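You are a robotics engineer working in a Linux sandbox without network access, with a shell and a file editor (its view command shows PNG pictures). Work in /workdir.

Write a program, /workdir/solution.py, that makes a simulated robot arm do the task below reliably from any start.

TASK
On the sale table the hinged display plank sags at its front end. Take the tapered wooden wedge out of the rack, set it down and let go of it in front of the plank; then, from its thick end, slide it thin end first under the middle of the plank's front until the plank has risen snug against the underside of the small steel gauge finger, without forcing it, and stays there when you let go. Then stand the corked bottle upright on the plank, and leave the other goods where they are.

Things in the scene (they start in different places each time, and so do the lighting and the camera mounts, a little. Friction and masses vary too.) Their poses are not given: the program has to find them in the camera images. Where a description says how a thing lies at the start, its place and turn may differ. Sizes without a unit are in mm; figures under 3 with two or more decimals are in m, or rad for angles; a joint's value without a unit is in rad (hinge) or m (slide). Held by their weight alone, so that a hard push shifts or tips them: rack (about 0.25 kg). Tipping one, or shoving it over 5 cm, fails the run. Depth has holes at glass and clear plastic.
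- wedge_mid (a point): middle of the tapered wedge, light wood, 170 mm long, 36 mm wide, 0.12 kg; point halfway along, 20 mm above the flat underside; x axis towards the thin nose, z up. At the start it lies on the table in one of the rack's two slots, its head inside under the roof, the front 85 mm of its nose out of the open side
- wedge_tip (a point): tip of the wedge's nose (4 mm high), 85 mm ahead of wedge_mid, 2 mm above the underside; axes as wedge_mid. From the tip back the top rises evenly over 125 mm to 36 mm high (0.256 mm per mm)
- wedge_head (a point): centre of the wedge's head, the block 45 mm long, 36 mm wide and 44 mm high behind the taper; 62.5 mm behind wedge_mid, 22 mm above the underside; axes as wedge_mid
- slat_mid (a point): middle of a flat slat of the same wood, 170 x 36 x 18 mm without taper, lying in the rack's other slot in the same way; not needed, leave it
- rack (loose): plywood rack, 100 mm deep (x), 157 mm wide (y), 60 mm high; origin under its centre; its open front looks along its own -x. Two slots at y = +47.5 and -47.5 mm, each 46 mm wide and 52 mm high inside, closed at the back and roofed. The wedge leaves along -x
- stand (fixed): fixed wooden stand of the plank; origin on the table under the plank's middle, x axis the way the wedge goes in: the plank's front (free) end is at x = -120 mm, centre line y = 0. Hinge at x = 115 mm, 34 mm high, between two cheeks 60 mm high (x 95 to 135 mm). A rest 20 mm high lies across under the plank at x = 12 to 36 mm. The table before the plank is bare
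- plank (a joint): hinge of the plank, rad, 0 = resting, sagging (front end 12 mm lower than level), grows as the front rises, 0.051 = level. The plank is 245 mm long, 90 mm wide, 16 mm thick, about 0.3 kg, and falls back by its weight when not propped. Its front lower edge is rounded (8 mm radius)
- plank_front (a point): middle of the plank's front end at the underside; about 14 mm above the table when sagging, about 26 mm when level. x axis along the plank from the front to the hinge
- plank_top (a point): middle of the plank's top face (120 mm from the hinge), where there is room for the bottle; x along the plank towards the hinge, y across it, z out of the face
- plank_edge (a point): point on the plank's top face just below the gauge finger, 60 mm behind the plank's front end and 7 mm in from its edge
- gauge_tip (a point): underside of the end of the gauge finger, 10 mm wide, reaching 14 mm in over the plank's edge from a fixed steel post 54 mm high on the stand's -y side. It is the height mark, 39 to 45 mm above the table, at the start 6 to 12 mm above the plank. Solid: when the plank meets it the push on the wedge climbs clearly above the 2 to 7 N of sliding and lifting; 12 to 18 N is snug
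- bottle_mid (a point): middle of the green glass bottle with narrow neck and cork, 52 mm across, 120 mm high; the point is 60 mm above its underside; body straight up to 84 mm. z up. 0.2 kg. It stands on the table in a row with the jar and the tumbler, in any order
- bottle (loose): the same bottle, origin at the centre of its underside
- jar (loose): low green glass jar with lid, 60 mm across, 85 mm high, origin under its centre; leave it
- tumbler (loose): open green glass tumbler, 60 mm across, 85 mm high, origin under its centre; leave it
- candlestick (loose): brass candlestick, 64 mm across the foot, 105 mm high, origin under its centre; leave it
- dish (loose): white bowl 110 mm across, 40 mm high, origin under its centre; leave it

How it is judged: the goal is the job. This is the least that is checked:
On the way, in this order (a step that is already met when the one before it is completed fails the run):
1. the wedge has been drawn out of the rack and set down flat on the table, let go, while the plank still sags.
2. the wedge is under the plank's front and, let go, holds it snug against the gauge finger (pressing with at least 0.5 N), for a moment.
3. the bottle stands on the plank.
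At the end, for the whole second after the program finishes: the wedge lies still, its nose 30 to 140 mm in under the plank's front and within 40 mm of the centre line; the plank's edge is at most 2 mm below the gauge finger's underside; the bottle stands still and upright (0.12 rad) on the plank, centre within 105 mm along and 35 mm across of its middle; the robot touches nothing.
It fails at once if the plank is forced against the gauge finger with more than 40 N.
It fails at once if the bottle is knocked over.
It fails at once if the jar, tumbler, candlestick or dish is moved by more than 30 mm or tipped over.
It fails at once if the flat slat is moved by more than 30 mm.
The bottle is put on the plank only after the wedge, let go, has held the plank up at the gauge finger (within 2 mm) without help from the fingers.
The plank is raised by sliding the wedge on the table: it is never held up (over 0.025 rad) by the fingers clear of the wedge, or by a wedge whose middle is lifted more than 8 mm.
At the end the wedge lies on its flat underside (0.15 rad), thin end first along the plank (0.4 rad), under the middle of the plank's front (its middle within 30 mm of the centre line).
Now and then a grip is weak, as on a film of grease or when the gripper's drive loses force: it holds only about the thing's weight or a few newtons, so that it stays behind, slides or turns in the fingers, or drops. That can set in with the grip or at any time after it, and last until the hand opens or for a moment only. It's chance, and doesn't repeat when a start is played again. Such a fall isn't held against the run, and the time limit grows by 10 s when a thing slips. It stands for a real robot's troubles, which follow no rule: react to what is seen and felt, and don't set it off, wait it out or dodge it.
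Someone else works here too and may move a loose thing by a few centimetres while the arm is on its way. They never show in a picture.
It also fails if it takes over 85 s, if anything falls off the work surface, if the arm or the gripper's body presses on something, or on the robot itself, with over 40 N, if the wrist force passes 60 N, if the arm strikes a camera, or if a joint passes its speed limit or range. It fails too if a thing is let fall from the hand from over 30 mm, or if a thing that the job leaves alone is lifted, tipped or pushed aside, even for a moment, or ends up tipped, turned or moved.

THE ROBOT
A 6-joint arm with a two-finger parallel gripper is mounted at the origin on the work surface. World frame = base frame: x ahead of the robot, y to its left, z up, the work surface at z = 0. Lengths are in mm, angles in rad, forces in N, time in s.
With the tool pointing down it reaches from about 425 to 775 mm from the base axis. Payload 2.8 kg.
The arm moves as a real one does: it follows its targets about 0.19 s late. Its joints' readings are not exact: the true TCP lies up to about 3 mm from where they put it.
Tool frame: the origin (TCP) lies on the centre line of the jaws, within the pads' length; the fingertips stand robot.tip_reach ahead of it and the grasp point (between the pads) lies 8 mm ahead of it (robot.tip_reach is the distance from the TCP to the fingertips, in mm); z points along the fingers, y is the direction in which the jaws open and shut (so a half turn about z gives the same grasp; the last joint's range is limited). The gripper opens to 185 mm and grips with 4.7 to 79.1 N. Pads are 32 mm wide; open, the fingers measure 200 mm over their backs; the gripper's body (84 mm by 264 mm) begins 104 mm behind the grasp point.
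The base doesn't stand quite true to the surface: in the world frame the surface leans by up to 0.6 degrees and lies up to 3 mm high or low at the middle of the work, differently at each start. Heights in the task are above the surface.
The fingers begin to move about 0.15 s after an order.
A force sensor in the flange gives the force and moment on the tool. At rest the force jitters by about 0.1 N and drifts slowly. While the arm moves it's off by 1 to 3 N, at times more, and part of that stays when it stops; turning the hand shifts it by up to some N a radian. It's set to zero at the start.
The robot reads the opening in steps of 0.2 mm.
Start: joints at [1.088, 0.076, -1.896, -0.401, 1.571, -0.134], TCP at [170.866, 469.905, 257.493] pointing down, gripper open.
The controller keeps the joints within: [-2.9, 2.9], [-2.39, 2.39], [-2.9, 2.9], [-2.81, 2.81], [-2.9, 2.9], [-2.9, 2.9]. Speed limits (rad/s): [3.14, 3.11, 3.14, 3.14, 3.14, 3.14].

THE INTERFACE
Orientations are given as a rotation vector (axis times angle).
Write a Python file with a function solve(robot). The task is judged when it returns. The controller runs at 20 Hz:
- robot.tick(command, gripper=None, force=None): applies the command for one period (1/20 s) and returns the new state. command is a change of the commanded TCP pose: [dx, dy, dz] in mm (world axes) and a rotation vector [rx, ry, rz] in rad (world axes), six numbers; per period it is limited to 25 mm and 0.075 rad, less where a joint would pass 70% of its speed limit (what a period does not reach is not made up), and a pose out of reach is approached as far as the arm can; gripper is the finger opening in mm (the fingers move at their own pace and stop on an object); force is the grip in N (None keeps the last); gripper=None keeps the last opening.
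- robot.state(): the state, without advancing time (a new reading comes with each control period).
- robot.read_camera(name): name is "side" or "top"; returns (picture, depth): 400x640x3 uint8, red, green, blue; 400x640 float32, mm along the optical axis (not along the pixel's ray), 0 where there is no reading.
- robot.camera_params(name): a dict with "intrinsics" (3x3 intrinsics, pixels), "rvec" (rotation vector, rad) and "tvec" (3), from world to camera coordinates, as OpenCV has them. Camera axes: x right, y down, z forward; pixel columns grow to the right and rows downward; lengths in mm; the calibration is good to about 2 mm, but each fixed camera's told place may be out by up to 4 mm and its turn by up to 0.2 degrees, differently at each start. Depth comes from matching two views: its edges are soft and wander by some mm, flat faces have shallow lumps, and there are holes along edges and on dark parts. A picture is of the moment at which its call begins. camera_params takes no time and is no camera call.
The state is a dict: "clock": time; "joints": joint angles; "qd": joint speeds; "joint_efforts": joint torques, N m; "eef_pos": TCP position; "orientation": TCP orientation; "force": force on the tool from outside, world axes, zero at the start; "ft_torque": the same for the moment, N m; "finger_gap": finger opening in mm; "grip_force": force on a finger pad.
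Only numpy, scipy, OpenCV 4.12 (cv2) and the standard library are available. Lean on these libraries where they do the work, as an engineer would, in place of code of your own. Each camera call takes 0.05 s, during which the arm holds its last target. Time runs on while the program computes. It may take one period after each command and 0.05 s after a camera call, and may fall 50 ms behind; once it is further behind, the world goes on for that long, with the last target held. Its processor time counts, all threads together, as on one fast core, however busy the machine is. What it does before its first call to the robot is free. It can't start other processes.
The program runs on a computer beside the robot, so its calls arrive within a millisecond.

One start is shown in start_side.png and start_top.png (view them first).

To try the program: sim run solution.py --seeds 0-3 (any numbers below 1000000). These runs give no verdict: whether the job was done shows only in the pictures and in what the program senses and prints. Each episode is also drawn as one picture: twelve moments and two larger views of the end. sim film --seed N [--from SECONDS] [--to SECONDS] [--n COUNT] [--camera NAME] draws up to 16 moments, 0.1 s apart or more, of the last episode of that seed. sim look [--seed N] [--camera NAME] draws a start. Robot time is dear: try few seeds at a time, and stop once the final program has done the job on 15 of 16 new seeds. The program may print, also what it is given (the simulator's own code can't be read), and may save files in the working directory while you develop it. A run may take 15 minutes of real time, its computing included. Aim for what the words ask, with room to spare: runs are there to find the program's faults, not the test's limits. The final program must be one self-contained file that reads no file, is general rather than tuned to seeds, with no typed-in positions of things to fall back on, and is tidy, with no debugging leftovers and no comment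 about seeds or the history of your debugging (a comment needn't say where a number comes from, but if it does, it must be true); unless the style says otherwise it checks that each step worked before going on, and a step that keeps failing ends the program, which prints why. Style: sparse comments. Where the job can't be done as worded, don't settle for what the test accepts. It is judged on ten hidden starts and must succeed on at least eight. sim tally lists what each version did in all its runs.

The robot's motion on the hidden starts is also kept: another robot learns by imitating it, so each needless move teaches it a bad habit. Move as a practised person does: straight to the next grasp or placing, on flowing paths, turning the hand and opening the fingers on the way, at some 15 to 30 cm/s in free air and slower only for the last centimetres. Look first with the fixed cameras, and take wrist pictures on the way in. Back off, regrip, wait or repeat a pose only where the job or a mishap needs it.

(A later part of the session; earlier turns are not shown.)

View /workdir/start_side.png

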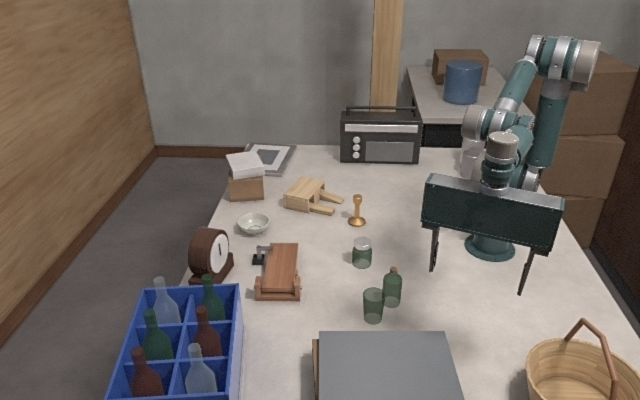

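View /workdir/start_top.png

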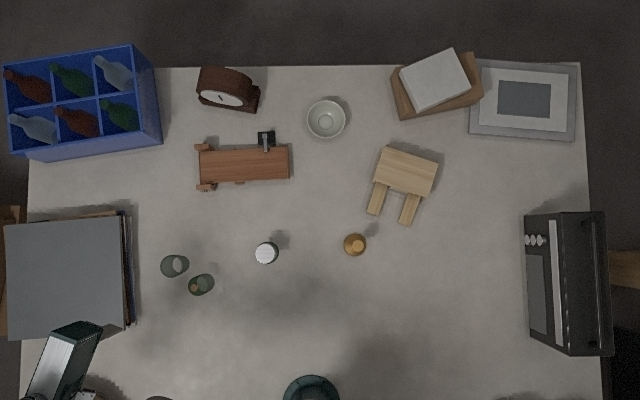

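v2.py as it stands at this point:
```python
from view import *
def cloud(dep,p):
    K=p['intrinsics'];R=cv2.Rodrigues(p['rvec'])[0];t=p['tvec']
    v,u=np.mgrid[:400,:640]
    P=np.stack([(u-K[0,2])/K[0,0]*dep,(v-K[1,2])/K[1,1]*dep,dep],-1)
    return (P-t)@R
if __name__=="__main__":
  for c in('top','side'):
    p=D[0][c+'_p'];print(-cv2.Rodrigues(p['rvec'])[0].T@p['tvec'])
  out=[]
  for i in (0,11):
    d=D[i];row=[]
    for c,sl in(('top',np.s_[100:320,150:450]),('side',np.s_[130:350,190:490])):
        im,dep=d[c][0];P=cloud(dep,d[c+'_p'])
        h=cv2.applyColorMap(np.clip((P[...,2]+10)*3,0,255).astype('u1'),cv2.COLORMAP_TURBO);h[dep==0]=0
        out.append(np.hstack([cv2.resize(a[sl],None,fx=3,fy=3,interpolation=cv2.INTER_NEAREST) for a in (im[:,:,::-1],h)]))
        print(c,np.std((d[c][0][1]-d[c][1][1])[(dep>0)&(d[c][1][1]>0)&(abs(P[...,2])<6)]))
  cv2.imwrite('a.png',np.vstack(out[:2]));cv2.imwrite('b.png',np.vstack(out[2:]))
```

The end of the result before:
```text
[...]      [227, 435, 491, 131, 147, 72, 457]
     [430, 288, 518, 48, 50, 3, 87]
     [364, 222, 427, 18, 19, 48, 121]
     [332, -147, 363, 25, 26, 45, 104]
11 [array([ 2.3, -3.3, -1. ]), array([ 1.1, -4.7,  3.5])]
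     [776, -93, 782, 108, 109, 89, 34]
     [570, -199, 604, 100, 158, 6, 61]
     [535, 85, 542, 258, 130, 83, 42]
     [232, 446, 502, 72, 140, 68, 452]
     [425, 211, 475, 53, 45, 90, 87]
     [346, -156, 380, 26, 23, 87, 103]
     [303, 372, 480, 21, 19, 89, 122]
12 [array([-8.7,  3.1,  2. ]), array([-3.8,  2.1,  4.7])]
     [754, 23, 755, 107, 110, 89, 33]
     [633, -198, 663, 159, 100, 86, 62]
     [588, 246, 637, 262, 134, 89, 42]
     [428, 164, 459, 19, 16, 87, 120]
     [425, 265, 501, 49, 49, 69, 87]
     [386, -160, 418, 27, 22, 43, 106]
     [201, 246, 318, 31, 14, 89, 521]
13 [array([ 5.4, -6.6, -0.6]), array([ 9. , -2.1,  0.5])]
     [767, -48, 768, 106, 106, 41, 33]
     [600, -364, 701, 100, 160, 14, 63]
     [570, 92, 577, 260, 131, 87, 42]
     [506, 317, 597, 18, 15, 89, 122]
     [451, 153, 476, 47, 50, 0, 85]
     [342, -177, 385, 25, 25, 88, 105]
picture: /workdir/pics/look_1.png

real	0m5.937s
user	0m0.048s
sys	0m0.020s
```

```bash
cd /workdir; mkdir -p logs; cat > ex1.py <<'E'
import numpy as np, pickle
from scipy.spatial.transform import Rotation as Ro
def solve(robot):
    L=[];pics=[]
    s=robot.state();p=s['eef_pos'].copy();R=Ro.from_rotvec(s['orientation'])
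    def tick(d,w=(0,0,0),g=None):
        nonlocal p,R
        s=robot.tick(np.r_[d,w],gripper=g);p=p+d;R=Ro.from_rotvec(w)*R
        L.append(dict(s,cmd=p.copy(),g=g));return s
    def go(q,psi,T,g=None):
        R1=Ro.from_euler('z',psi)*Ro.from_rotvec([np.pi,0,0]);w=(R1*R.inv()).as_rotvec();d=np.array(q)-p
        n=int(T*20);u=np.linspace(0,1,n+1);u=np.diff(u**3*(10-15*u+6*u*u))
        for a in u:tick(d*a,w*a,g)
    def wait(n,g=None):
        for _ in range(n):tick(np.zeros(3),g=g)
    def pic():
        pics.append((robot.state(),{c:robot.read_camera(c) for c in('top','side')}))
    pic()
    go((450,200,230),.4,2,70);go((520,0,150),0,1.5);wait(10);pic()
    go((520,0,35),0,1);wait(8);pic()
    for i in range(80):
        s=tick(np.array([0,0,-.4]))
        if s['force'][2]>4:break
    wait(12);pic()
    go((520,0,40),0,.6);wait(20,0);pic()
    go((440,30,40),0,1);wait(5);go((380,30,40),0,1);wait(5);go((320,30,40),0,1);wait(8);pic()
    go((520,0,60),-1.57,2);wait(8);pic()
    go((600,-20,60),-1.57,1,50);wait(8);pic()
    pickle.dump((L,pics,{c:robot.camera_params(c) for c in('top','side')}),open('logs/ex1.pkl','wb'))
E
sim run ex1.py --seeds 0; python3 - <<'E'
import pickle,numpy as np
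np.set_printoptions(precision=2,suppress=True,linewidth=200)
L,pics,cp=pickle.load(open('logs/ex1.pkl','rb'))
for i,s in enumerate(L):
    if i%4==0 or 115<i<170: print(i,round(s['clock'],2),s['cmd'],s['eef_pos'],s['force'],round(s['finger_gap'],1),s['joints'])
E
```

```text
seed 0: ran (19.2 s)
  peaks (forces smoothed over 0.04 s; joint_speed as a share of its limit): {'wrist_N': 39.32, 'joint_speed': 0.45}
seed 0 drawn, picture: /workdir/pics/film_15_0.png
1 run
0 0.15 [170.7  469.46 256.71] [170.65 469.51 256.71] [-0.02  0.06 -0.03] 184.6 [ 1.09  0.08 -1.9  -0.4   1.57 -0.13]
4 0.35 [175.14 465.18 256.29] [170.69 469.49 256.7 ] [-0.42  0.48  0.16] 173.0 [ 1.09  0.08 -1.9  -0.4   1.57 -0.13]
8 0.55 [192.7  448.23 254.61] [177.99 464.86 258.11] [-0.82  0.99 -0.22] 136.4 [ 1.07  0.07 -1.9  -0.4   1.57 -0.13]
12 0.75 [225.88 416.23 251.43] [197.83 444.67 255.35] [-1.16  0.28  0.46] 98.7 [ 1.01  0.04 -1.94 -0.41  1.57 -0.13]
16 0.95 [271.63 372.09 247.06] [232.63 411.82 252.34] [ 0.19 -0.31 -0.38] 71.2 [ 0.91  0.01 -1.99 -0.43  1.57 -0.13]
20 1.15 [323.4  322.14 242.11] [278.8  367.82 248.08] [ 2.43 -0.33 -0.05] 70.0 [ 0.78 -0.02 -2.03 -0.45  1.57 -0.13]
24 1.35 [373.12 274.17 237.35] [329.74 318.74 244.35] [ 2.87 -0.81 -1.  ] 70.0 [ 0.62 -0.02 -2.05 -0.47  1.57 -0.13]
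28 1.55 [413.23 235.47 233.52] [375.56 270.98 238.28] [ 4.19 -2.03 -0.4 ] 70.0 [ 0.48 -0.   -2.05 -0.48  1.57 -0.13]
32 1.75 [438.68 210.92 231.08] [412.87 233.63 233.84] [ 5.46 -2.66 -0.51] 70.0 [ 0.37  0.04 -2.03 -0.5   1.57 -0.13]
36 1.95 [448.95 201.01 230.1 ] [436.71 210.53 231.63] [ 6.35 -3.63 -0.39] 70.0 [ 0.31  0.07 -2.01 -0.51  1.57 -0.12]
40 2.15 [450.02 199.93 229.97] [447.45 202.09 230.92] [ 5.34 -3.39 -0.6 ] 70.0 [ 0.29  0.09 -1.99 -0.51  1.57 -0.12]
44 2.35 [452.48 192.9  227.16] [449.98 200.05 230.67] [ 4.97 -3.25 -0.27] 70.0 [ 0.28  0.09 -1.99 -0.51  1.57 -0.12]
48 2.55 [461.42 167.38 216.95] [456.63 190.52 229.76] [ 5.51 -2.81  0.88] 70.0 [ 0.26  0.09 -2.   -0.53  1.57 -0.12]
52 2.75 [476.35 124.71 199.88] [465.06 162.14 216.54] [ 5.71 -2.83 -0.36] 70.0 [ 0.2   0.11 -2.03 -0.57  1.57 -0.12]
56 2.95 [493.65  75.29 180.12] [480.33 119.36 199.48] [ 6.42 -4.29  0.71] 70.0 [ 0.11  0.15 -2.06 -0.64  1.57 -0.13]
60 3.15 [508.58  32.62 163.05] [496.82  71.45 180.09] [ 6.75 -5.59 -0.41] 70.0 [ 0.01  0.2  -2.08 -0.71  1.57 -0.13]
64 3.35 [517.52   7.1  152.84] [509.33  31.11 162.78] [ 6.64 -7.58  0.17] 70.0 [-0.07  0.26 -2.08 -0.76  1.57 -0.13]
68 3.55 [519.98   0.07 150.03] [515.26   8.21 151.71] [ 6.81 -7.34 -0.85] 70.0 [-0.11  0.3  -2.07 -0.79  1.57 -0.13]
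72 3.75 [520.   0. 150.] [519.32   1.64 150.88] [ 6.66 -6.65 -0.51] 70.0 [-0.13  0.31 -2.07 -0.8   1.57 -0.13]
76 3.95 [520.   0. 150.] [520.03   0.93 150.97] [ 6.44 -6.57 -0.16] 70.0 [-0.13  0.31 -2.07 -0.8   1.57 -0.13]
80 4.25 [520.     0.   149.87] [520.18   0.55 150.82] [ 6.55 -6.48 -0.02] 70.0 [-0.13  0.31 -2.07 -0.8   1.57 -0.13]
84 4.45 [520.    0.  138.1] [521.66   0.27 150.62] [ 6.29 -6.47 -0.09] 70.0 [-0.13  0.31 -2.07 -0.81  1.57 -0.13]
88 4.65 [520.     0.   103.21] [524.    -0.06 136.83] [ 6.96 -6.97  0.93] 70.0 [-0.13  0.35 -2.09 -0.87  1.57 -0.13]
92 4.85 [520.     0.    62.04] [523.94  -0.05 101.2 ] [ 6.96 -7.6   0.27] 70.0 [-0.13  0.44 -2.13 -1.01  1.57 -0.13]
96 5.05 [520.     0.    38.06] [522.7   0.1  62. ] [ 6.78 -7.18 -0.42] 70.0 [-0.13  0.55 -2.17 -1.15  1.57 -0.13]
100 5.25 [520.  -0.  35.] [521.6    0.25  40.39] [ 6.72 -7.69 -0.35] 70.0 [-0.13  0.61 -2.18 -1.22  1.57 -0.13]
104 5.45 [520.  -0.  35.] [521.32   0.29  37.22] [ 6.79 -6.87  0.42] 70.0 [-0.13  0.62 -2.18 -1.24  1.57 -0.13]
108 5.75 [520.   -0.   34.6] [520.61   0.38  36.31] [ 6.98 -7.06  0.22] 70.0 [-0.13  0.63 -2.19 -1.24  1.57 -0.13]
112 5.95 [520.  -0.  33.] [520.4    0.41  35.31] [ 7.19 -7.06  0.33] 70.0 [-0.13  0.63 -2.19 -1.25  1.57 -0.13]
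116 6.15 [520.   -0.   31.4] [520.22   0.43  33.58] [ 7.01 -6.84  0.18] 70.0 [-0.13  0.63 -2.19 -1.25  1.57 -0.13]
117 6.2 [520.  -0.  31.] [520.22   0.43  33.18] [ 6.98 -6.82  0.34] 70.0 [-0.13  0.63 -2.19 -1.25  1.57 -0.13]
118 6.25 [520.   -0.   30.6] [520.21   0.43  32.77] [ 6.81 -6.91  0.25] 70.0 [-0.13  0.64 -2.19 -1.25  1.57 -0.13]
119 6.3 [520.   -0.   30.2] [520.21   0.43  32.38] [ 6.77 -6.97  0.21] 70.0 [-0.13  0.64 -2.19 -1.25  1.57 -0.13]
120 6.35 [520.   -0.   29.8] [520.21   0.43  31.98] [ 6.96 -6.76  0.44] 70.0 [-0.13  0.64 -2.19 -1.26  1.57 -0.13]
121 6.4 [520.   -0.   29.4] [520.21   0.43  31.59] [ 6.92 -6.96  0.19] 70.0 [-0.13  0.64 -2.19 -1.26  1.57 -0.13]
122 6.45 [520.  -0.  29.] [520.21   0.43  31.18] [ 6.87 -6.78  0.3 ] 70.0 [-0.13  0.64 -2.19 -1.26  1.57 -0.13]
123 6.5 [520.   -0.   28.6] [520.22   0.43  30.8 ] [ 6.81 -6.78  0.36] 70.0 [-0.13  0.64 -2.19 -1.26  1.57 -0.13]
124 6.55 [520.   -0.   28.2] [520.22   0.43  30.39] [ 6.73 -7.04  0.35] 70.0 [-0.13  0.64 -2.19 -1.26  1.57 -0.13]
125 6.6 [520.   -0.   27.8] [520.21   0.43  30.  ] [ 6.8  -7.    0.42] 70.0 [-0.13  0.64 -2.19 -1.26  1.57 -0.13]
126 6.65 [520.   -0.   27.4] [520.21   0.43  29.59] [ 6.86 -6.9   0.25] 70.0 [-0.13  0.65 -2.19 -1.26  1.57 -0.13]
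127 6.7 [520.  -0.  27.] [520.21   0.44  29.2 ] [ 6.99 -6.72  0.44] 70.0 [-0.13  0.65 -2.19 -1.27  1.57 -0.13]
128 6.75 [520.   -0.   26.6] [520.21   0.42  28.8 ] [ 6.92 -6.66  0.56] 70.0 [-0.13  0.65 -2.19 -1.27  1.57 -0.13]
129 6.8 [520.   -0.   26.2] [520.21   0.43  28.39] [ 6.63 -6.73  0.43] 70.0 [-0.13  0.65 -2.19 -1.27  1.57 -0.13]
130 6.85 [520.   -0.   25.8] [520.21   0.43  27.99] [ 6.97 -6.8   0.42] 70.0 [-0.13  0.65 -2.19 -1.27  1.57 -0.13]
131 6.9 [520.   -0.   25.4] [520.21   0.43  27.59] [ 6.49 -6.85  0.72] 70.0 [-0.13  0.65 -2.19 -1.27  1.57 -0.13]
132 6.95 [520.  -0.  25.] [520.21   0.43  27.2 ] [ 6.58 -6.67  0.57] 70.0 [-0.13  0.65 -2.19 -1.27  1.57 -0.13]
133 7.0 [520.   -0.   24.6] [520.21   0.43  26.79] [ 6.57 -6.52  0.37] 70.0 [-0.13  0.65 -2.19 -1.27  1.57 -0.13]
134 7.05 [520.   -0.   24.2] [520.21   0.43  26.4 ] [ 6.69 -7.01  0.44] 70.0 [-0.13  0.66 -2.19 -1.28  1.57 -0.13]
135 7.1 [520.   -0.   23.8] [520.21   0.44  26.  ] [ 6.59 -6.58  0.44] 70.0 [-0.13  0.66 -2.19 -1.28  1.57 -0.13]
136 7.15 [520.   -0.   23.4] [520.21   0.44  25.6 ] [ 6.57 -6.7   0.44] 70.0 [-0.13  0.66 -2.19 -1.28  1.57 -0.13]
137 7.2 [520.  -0.  23.] [520.21   0.43  25.2 ] [ 6.68 -6.56  0.32] 70.0 [-0.13  0.66 -2.19 -1.28  1.57 -0.13]
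138 7.25 [520.   -0.   22.6] [520.21   0.42  24.8 ] [ 6.66 -6.72  0.08] 70.0 [-0.13  0.66 -2.19 -1.28  1.57 -0.13]
139 7.3 [520.   -0.   22.2] [520.21   0.43  24.39] [ 6.8  -6.81  0.25] 70.0 [-0.13  0.66 -2.19 -1.28  1.57 -0.13]
140 7.35 [520.   -0.   21.8] [520.21   0.43  23.99] [ 6.96 -6.71  0.49] 70.0 [-0.13  0.66 -2.19 -1.28  1.57 -0.13]
141 7.4 [520.   -0.   21.4] [520.21   0.43  23.6 ] [ 6.83 -6.94  0.48] 70.0 [-0.13  0.66 -2.19 -1.29  1.57 -0.13]
142 7.45 [520.  -0.  21.] [520.21   0.42  23.19] [ 6.94 -6.97  0.3 ] 70.0 [-0.13  0.67 -2.19 -1.29  1.57 -0.13]
143 7.5 [520.   -0.   20.6] [520.24   0.43  22.84] [ 2.39 -7.45  8.78] 70.0 [-0.13  0.67 -2.19 -1.29  1.57 -0.13]
144 7.55 [520.   -0.   20.6] [520.28   0.42  22.77] [-8.93 -6.69 24.03] 70.0 [-0.13  0.67 -2.19 -1.29  1.57 -0.13]
145 7.6 [520.   -0.   20.6] [520.27   0.42  22.76] [-9.52 -6.74 24.96] 70.0 [-0.13  0.67 -2.19 -1.29  1.57 -0.13]
146 7.65 [520.   -0.   20.6] [520.28   0.42  22.75] [-12.5   -6.91  29.19] 70.0 [-0.13  0.67 -2.19 -1.29  1.57 -0.13]
147 7.7 [520.   -0.   20.6] [520.27   0.43  22.74] [-13.75  -6.91  30.86] 70.0 [-0.13  0.67 -2.19 -1.29  1.57 -0.13]
148 7.75 [520.   -0.   20.6] [520.28   0.43  22.74] [-14.32  -6.82  31.35] 70.0 [-0.13  0.67 -2.19 -1.29  1.57 -0.13]
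149 7.8 [520.   -0.   20.6] [520.27   0.42  22.73] [-14.56  -6.75  32.02] 70.0 [-0.13  0.67 -2.19 -1.29  1.57 -0.13]
150 7.85 [520.   -0.   20.6] [520.28   0.42  22.74] [-14.99  -6.9   32.24] 70.0 [-0.13  0.67 -2.19 -1.29  1.57 -0.13]
151 7.9 [520.   -0.   20.6] [520.28   0.43  22.74] [-15.12  -6.79  32.37] 70.0 [-0.13  0.67 -2.19 -1.29  1.57 -0.13]
152 7.95 [520.   -0.   20.6] [520.28   0.42  22.74] [-15.02  -6.79  32.53] 70.0 [-0.13  0.67 -2.19 -1.29  1.57 -0.13]
153 8.0 [520.   -0.   20.6] [520.28   0.43  22.74] [-15.13  -6.74  32.62] 70.0 [-0.13  0.67 -2.19 -1.29  1.57 -0.13]
154 8.05 [520.   -0.   20.6] [520.28   0.43  22.74] [-15.1   -6.69  32.5 ] 70.0 [-0.13  0.67 -2.19 -1.29  1.57 -0.13]
155 8.1 [520.   -0.   20.6] [520.28   0.42  22.74] [-15.01  -6.63  32.74] 70.0 [-0.13  0.67 -2.19 -1.29  1.57 -0.13]
156 8.25 [520.   -0.   20.7] [520.29   0.42  22.74] [-15.17  -6.92  32.86] 70.0 [-0.13  0.67 -2.19 -1.29  1.57 -0.13]
157 8.3 [520.    -0.    21.29] [520.29   0.42  22.74] [-15.04  -6.81  32.53] 70.0 [-0.13  0.67 -2.19 -1.29  1.57 -0.13]
158 8.35 [520.    -0.    22.61] [520.28   0.43  22.74] [-15.27  -6.89  32.87] 70.0 [-0.13  0.67 -2.19 -1.29  1.57 -0.13]
159 8.4 [520.    -0.    24.67] [520.28   0.43  22.74] [-15.2   -6.98  32.61] 70.0 [-0.13  0.67 -2.19 -1.29  1.57 -0.13]
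160 8.45 [520.    -0.    27.32] [520.27   0.43  22.75] [-14.07  -6.53  29.96] 70.0 [-0.13  0.67 -2.19 -1.29  1.57 -0.13]
161 8.5 [520.   -0.   30.3] [520.09   0.4   22.9 ] [ 9.39 -6.58  1.27] 70.0 [-0.13  0.67 -2.19 -1.29  1.57 -0.13]
162 8.55 [520.    -0.    33.28] [519.14   0.45  23.1 ] [ 7.03 -6.92 -0.7 ] 70.0 [-0.13  0.66 -2.19 -1.29  1.57 -0.13]
163 8.6 [520.    -0.    35.93] [518.27   0.49  24.24] [ 7.03 -7.17 -1.03] 70.0 [-0.13  0.66 -2.19 -1.28  1.57 -0.13]
164 8.65 [520.    -0.    37.99] [517.72   0.53  26.47] [ 6.82 -7.64 -1.06] 70.0 [-0.13  0.65 -2.19 -1.27  1.57 -0.13]
165 8.7 [520.    -0.    39.31] [517.46   0.57  29.32] [ 6.6  -7.18 -0.33] 70.0 [-0.13  0.64 -2.19 -1.26  1.57 -0.13]
166 8.75 [520.   -0.   39.9] [517.66   0.55  32.37] [ 6.95 -6.71 -0.47] 70.0 [-0.13  0.63 -2.19 -1.25  1.57 -0.13]
167 8.8 [520.   0.  40.] [518.38   0.45  35.29] [ 6.96 -6.84 -0.27] 70.0 [-0.13  0.62 -2.19 -1.24  1.57 -0.13]
168 8.85 [520.   0.  40.] [519.15   0.35  37.61] [ 6.53 -6.71 -0.18] 70.0 [-0.13  0.62 -2.19 -1.24  1.57 -0.13]
169 8.9 [520.   0.  40.] [519.64   0.28  39.08] [ 6.64 -7.04 -0.14] 70.0 [-0.13  0.61 -2.19 -1.23  1.57 -0.13]
172 9.05 [520.   0.  40.] [519.8    0.27  40.17] [ 6.43 -7.23 -0.47] 58.3 [-0.13  0.61 -2.18 -1.23  1.57 -0.13]
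176 9.25 [520.   0.  40.] [519.93   0.24  40.38] [ 6.43 -7.07 -0.26] 21.8 [-0.13  0.61 -2.18 -1.23  1.57 -0.13]
180 9.45 [520.   0.  40.] [520.11   0.23  40.63] [ 6.53 -7.04 -0.42] 0.5 [-0.13  0.61 -2.18 -1.22  1.57 -0.13]
184 9.65 [520.   0.  40.] [520.18   0.22  40.73] [ 6.48 -7.26 -0.25] 0.5 [-0.13  0.61 -2.18 -1.22  1.57 -0.13]
188 9.95 [519.91   0.03  40.  ] [520.2    0.22  40.77] [ 6.57 -7.12 -0.22] 0.5 [-0.13  0.61 -2.18 -1.22  1.57 -0.13]
192 10.15 [511.72   3.11  40.  ] [520.43   0.19  41.34] [ 7.41 -6.89 -0.23] 0.5 [-0.13  0.61 -2.18 -1.22  1.57 -0.13]
196 10.35 [487.45  12.21  40.  ] [509.49   3.39  41.39] [ 7.54 -7.87 -0.29] 0.5 [-0.12  0.6  -2.22 -1.25  1.57 -0.12]
200 10.55 [458.81  22.94  40.  ] [484.88  12.86  41.05] [ 7.58 -7.2   0.39] 0.5 [-0.11  0.57 -2.31 -1.32  1.57 -0.11]
204 10.75 [442.13  29.2   40.  ] [458.41  22.83  40.8 ] [ 6.38 -7.37  0.38] 0.5 [-0.1   0.55 -2.41 -1.39  1.57 -0.09]
208 10.95 [440.  30.  40.] [443.77  28.48  40.75] [ 6.95 -7.02 -0.3 ] 0.5 [-0.09  0.54 -2.46 -1.43  1.57 -0.09]
212 11.15 [440.  30.  40.] [441.    29.96  40.84] [ 6.95 -7.14 -0.46] 0.5 [-0.08  0.54 -2.47 -1.44  1.57 -0.08]
216 11.35 [436.52  30.    40.  ] [440.28  30.27  40.86] [ 7.02 -7.16 -0.38] 0.5 [-0.08  0.54 -2.47 -1.44  1.57 -0.08]
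220 11.55 [420.95  30.    40.  ] [434.62  30.75  40.99] [ 7.73 -6.84 -0.08] 0.5 [-0.08  0.54 -2.49 -1.46  1.57 -0.08]
224 11.75 [399.05  30.    40.  ] [417.92  32.07  40.81] [ 7.53 -7.63  0.07] 0.5 [-0.08  0.53 -2.55 -1.51  1.57 -0.09]
228 11.95 [383.48  30.    40.  ] [397.26  32.33  40.6 ] [ 7.77 -7.21 -0.5 ] 0.5 [-0.09  0.53 -2.62 -1.58  1.57 -0.09]
232 12.15 [380.  30.  40.] [384.14  31.78  41.36] [ 7.17 -6.95 -0.15] 0.5 [-0.09  0.53 -2.67 -1.63  1.57 -0.09]
236 12.35 [380.  30.  40.] [381.52  30.76  42.06] [ 7.11 -6.56  0.03] 0.5 [-0.1   0.53 -2.69 -1.65  1.57 -0.1 ]
240 12.55 [378.4  30.   40. ] [380.66  30.43  41.29] [ 7.24 -6.61  0.13] 0.5 [-0.1   0.53 -2.69 -1.65  1.57 -0.1 ]
244 12.75 [365.89  30.    40.  ] [377.23  30.34  41.23] [ 7.3  -6.86  0.37] 0.5 [-0.1   0.53 -2.7  -1.67  1.57 -0.1 ]
248 12.95 [344.41  30.    40.  ] [363.35  30.34  41.07] [ 7.44 -7.41  0.24] 0.5 [-0.1   0.54 -2.75 -1.73  1.57 -0.1 ]
252 13.15 [326.21  30.    40.  ] [342.83  30.36  40.77] [ 7.56 -7.18 -0.02] 0.5 [-0.11  0.58 -2.84 -1.85  1.57 -0.11]
256 13.35 [320.07  30.    40.  ] [327.31  30.85  40.18] [ 6.77 -6.95  0.64] 0.5 [-0.11  0.61 -2.89 -1.92  1.57 -0.11]
260 13.55 [320.  30.  40.] [325.47  30.9   41.53] [ 6.74 -6.66 -0.16] 0.5 [-0.11  0.61 -2.9  -1.93  1.57 -0.11]
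264 13.75 [320.  30.  40.] [325.47  30.86  42.38] [ 6.74 -6.95 -0.27] 0.5 [-0.11  0.6  -2.9  -1.93  1.57 -0.11]
268 14.05 [320.75  29.89  40.08] [325.48  30.84  42.64] [ 6.68 -6.75 -0.4 ] 0.5 [-0.11  0.6  -2.9  -1.93  1.57 -0.11]
272 14.25 [328.1   28.78  40.81] [324.77  30.91  42.51] [ 6.1  -6.96 -0.3 ] 0.5 [-0.11  0.59 -2.9  -1.91  1.57 -0.1 ]
276 14.45 [346.32  26.05  42.63] [334.17  29.58  43.08] [ 5.98 -7.47 -0.41] 0.5 [-0.11  0.56 -2.86 -1.84  1.57 -0.03]
280 14.65 [375.04  21.74  45.5 ] [353.48  26.6   44.85] [ 5.86 -9.04 -0.14] 0.5 [-0.11  0.51 -2.78 -1.71  1.57  0.12]
284 14.85 [410.64  16.4   49.06] [382.83  22.06  47.76] [  5.38 -10.75  -0.7 ] 0.5 [-0.12  0.48 -2.67 -1.57  1.57  0.35]
288 15.05 [447.71  10.84  52.77] [418.4   16.54  51.63] [  4.47 -13.61   0.23] 0.5 [-0.12  0.47 -2.54 -1.43  1.57  0.62]
292 15.25 [480.46   5.93  56.05] [455.83  10.78  57.75] [  3.9  -14.35  -0.13] 0.5 [-0.12  0.48 -2.41 -1.32  1.57  0.9 ]
296 15.45 [504.22   2.37  58.42] [487.3    5.91  61.11] [  2.53 -15.33   0.51] 0.5 [-0.12  0.5  -2.29 -1.23  1.57  1.15]
300 15.65 [516.79   0.48  59.68] [509.78   2.46  63.58] [  1.47 -17.27  -0.37] 0.5 [-0.13  0.53 -2.21 -1.17  1.57  1.32]
304 15.85 [519.97   0.    60.  ] [521.49   0.67  64.85] [ -0.3  -16.63   0.21] 0.5 [-0.13  0.54 -2.17 -1.14  1.57  1.41]
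308 16.05 [520.  -0.  60.] [524.7    0.65  63.78] [ -0.61 -16.78   0.03] 0.5 [-0.13  0.54 -2.15 -1.13  1.57  1.44]
312 16.25 [520.  -0.  60.] [525.09   0.78  62.85] [ -0.54 -16.74   0.11] 0.5 [-0.13  0.55 -2.15 -1.13  1.57  1.44]
316 16.55 [522.13  -0.53  60.  ] [525.36   0.83  62.61] [ -0.88 -16.45   0.27] 0.5 [-0.13  0.55 -2.15 -1.13  1.57  1.44]
320 16.75 [538.81  -4.7   60.  ] [529.8   -0.23  62.46] [ -1.64 -16.26   0.04] 29.9 [-0.13  0.56 -2.13 -1.11  1.57  1.44]
324 16.95 [567.45 -11.86  60.  ] [548.33  -4.83  62.46] [ -1.12 -17.13  -0.28] 49.5 [-0.13  0.58 -2.06 -1.07  1.57  1.44]
328 17.15 [591.72 -17.93  60.  ] [575.67 -11.69  62.49] [ -0.87 -16.41   0.34] 50.1 [-0.14  0.62 -1.96 -1.01  1.57  1.44]
332 17.35 [599.91 -19.98  60.  ] [597.32 -17.19  62.55] [ -0.04 -17.03  -0.33] 50.1 [-0.14  0.66 -1.87 -0.96  1.57  1.43]
336 17.55 [600. -20.  60.] [604.25 -18.9   62.48] [ -0.58 -16.93  -0.58] 50.1 [-0.14  0.67 -1.85 -0.95  1.57  1.43]
340 17.75 [600. -20.  60.] [605.07 -19.03  62.65] [ -1.01 -16.85  -0.49] 50.1 [-0.14  0.67 -1.84 -0.94  1.57  1.43]
```

```bash
cd /workdir; cat > v4.py <<'E'
from v2 import *
L,pics,cp=pickle.load(open('logs/ex1.pkl','rb'))
out=[]
for i in (1,3,7):
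    s,pp=pics[i];row=[]
    for c,sl in(('top',np.s_[90:290,230:380]),('side',np.s_[70:270,230:380])):
        im,dep=pp[c];P=cloud(dep,cp[c])
        h=cv2.applyColorMap(np.clip((P[...,2]-s['eef_pos'][2]+30)*.7,0,255).astype('u1'),cv2.COLORMAP_TURBO);h[dep==0]=0
        row+=[cv2.resize(a[sl],None,fx=3,fy=3,interpolation=cv2.INTER_NEAREST) for a in (im[:,:,::-1],h)]
    out.append(np.hstack(row))
cv2.imwrite('a.png',np.vstack(out))
E
python3 v4.py
```

View /workdir/a.png

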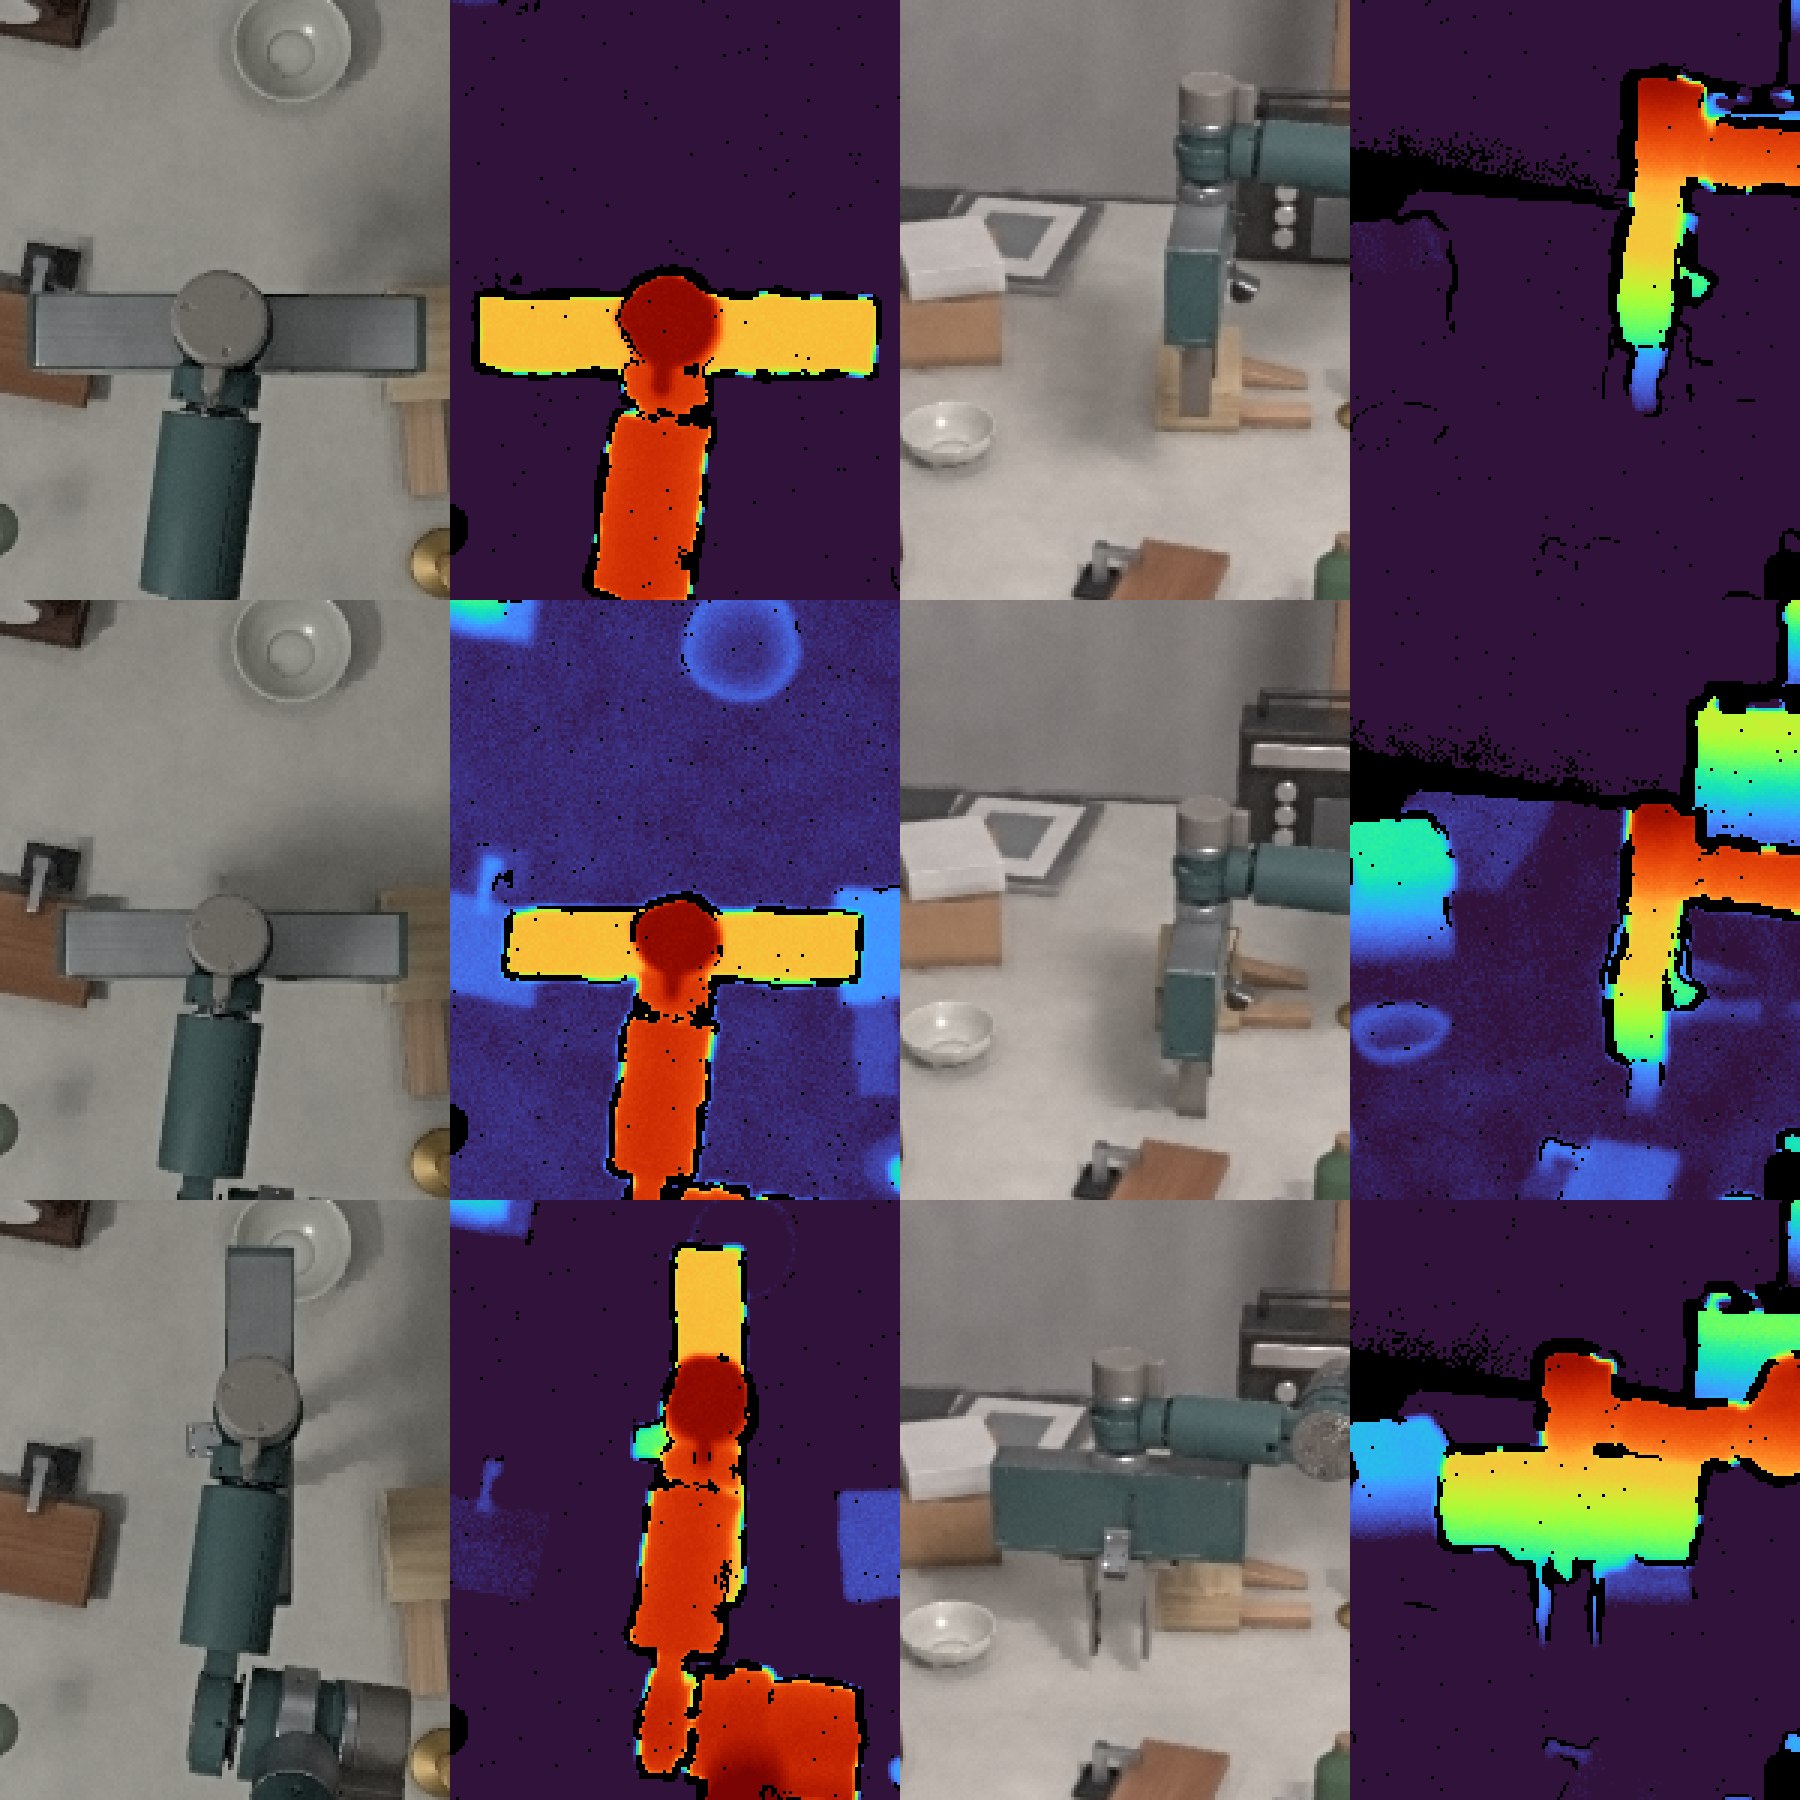

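```bash
cd /workdir; cat > v5.py <<'E'
from v2 import *
import matplotlib
E
cat > v5.py <<'E'
from v2 import *
np.set_printoptions(precision=2,suppress=True,linewidth=200)
L,pics,cp=pickle.load(open('logs/ex1.pkl','rb'))
out=[]
for i,(s,pp) in enumerate(pics):
    R=cv2.Rodrigues(s['orientation'])[0]
    im,dep=pp['top'];T=(cloud(dep,cp['top'])-s['eef_pos'])@R
    m=(dep>0)&(abs(T[...,0])<45)&(abs(T[...,1])<150)&(abs(T[...,2]+212)<14)&(abs(T[...,1])>55)
    q=T[m];
    r=[]
    for sg in(1,-1):
        k=q[q[:,1]*sg>0]
        if len(k)>50:r.append((len(k),np.median(k[:,2]).round(1),np.percentile(k[:,0],[1,50,99]),np.percentile(k[:,1]*sg,99).round(1)))
    m=(dep>0)&(np.hypot(T[...,0],T[...,1])<45)&(T[...,2]<-310)&(T[...,2]>-350);z=np.median(T[m][:,2]);m&=abs(T[...,2]-z)<4
    print(i,s['eef_pos'],r,'cap',T[m].mean(0),m.sum())
    if i in(1,3,7,5):
      cv=np.zeros((800,1400,3),'u1')
      for c,col in(('top',(0,255,0)),('side',(255,255,255))):
        T=(cloud(pp[c][1],cp[c])-s['eef_pos'])@R;T=T[(pp[c][1]>0)&(abs(T[...,0])<160)&(abs(T[...,1])<160)&(T[...,2]>-360)&(T[...,2]<30)]
        for a,o in((0,350),(1,1050)):cv[(T[:,2]*2+730).astype(int),(T[:,a]*2+o).astype(int)]=col
      cv=cv2.dilate(cv,np.ones((2,2)))
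      for z in(0,-96,-200):cv[z*2+730]=(0,0,255)
      for x in(350,350-84,350+84,1050):cv[:,x]=(0,0,255)
      out.append(cv)
cv2.imwrite('a.png',cv2.resize(np.vstack([np.hstack(out[:2]),np.hstack(out[2:])]),None,fx=.7,fy=.7,interpolation=cv2.INTER_AREA))
E
python3 v5.py
```

View /workdir/a.png

```text
0 [170.66 469.5  256.72] [(1642, np.float64(-211.5), array([-25.92,  -3.06,  26.8 ]), np.float64(138.3))] cap [nan nan nan] 0
1 [520.15   0.72 150.89] [(864, np.float64(-210.4), array([-20.57,   1.28,  25.38]), np.float64(129.4)), (829, np.float64(-210.9), array([-19.28,   2.43,  25.11]), np.float64(129.0))] cap [   0.52    0.33 -325.56] 648
2 [521.01   0.33  36.83] [(678, np.float64(-210.2), array([-20.45,   1.66,  24.6 ]), np.float64(130.7)), (684, np.float64(-210.7), array([-17.18,   2.93,  25.99]), np.float64(131.2))] cap [  -0.09    0.27 -325.63] 477
3 [520.28   0.42  22.74] [(651, np.float64(-209.8), array([-21.33,   1.15,  24.42]), np.float64(129.9)), (643, np.float64(-210.9), array([-17.96,   4.37,  27.91]), np.float64(129.4))] cap [  -0.33   -0.08 -325.49] 457
4 [520.19   0.21  40.75] [(699, np.float64(-209.9), array([-20.18,   1.83,  24.83]), np.float64(130.0)), (674, np.float64(-210.9), array([-17.04,   4.85,  28.08]), np.float64(130.3))] cap [   1.02   -0.53 -325.71] 499
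5 [325.45  30.85  42.44] [(749, np.float64(-210.4), array([-21.2 ,   3.55,  26.39]), np.float64(129.3)), (734, np.float64(-210.8), array([-16.12,   6.69,  29.55]), np.float64(129.5))] cap [   2.82   -1.04 -326.  ] 523
6 [525.15   0.8   62.78] [(688, np.float64(-210.7), array([-20.74,   1.69,  23.44]), np.float64(133.3))] cap [  -0.09   -0.57 -325.32] 500
7 [605.15 -19.04  62.66] [(695, np.float64(-210.4), array([-22.78,   1.64,  23.92]), np.float64(132.9))] cap [   1.39   -0.13 -325.43] 494
numpy/_core/fromnumeric.py:3860: RuntimeWarning: Mean of empty slice.
  return _methods._mean(a, axis=axis, dtype=dtype,
numpy/_core/_methods.py:144: RuntimeWarning: invalid value encountered in scalar divide
  ret = ret.dtype.type(ret / rcount)
/workdir/v5.py:15: RuntimeWarning: Mean of empty slice.
  print(i,s['eef_pos'],r,'cap',T[m].mean(0),m.sum())
numpy/_core/_methods.py:136: RuntimeWarning: invalid value encountered in divide
  ret = um.true_divide(
```

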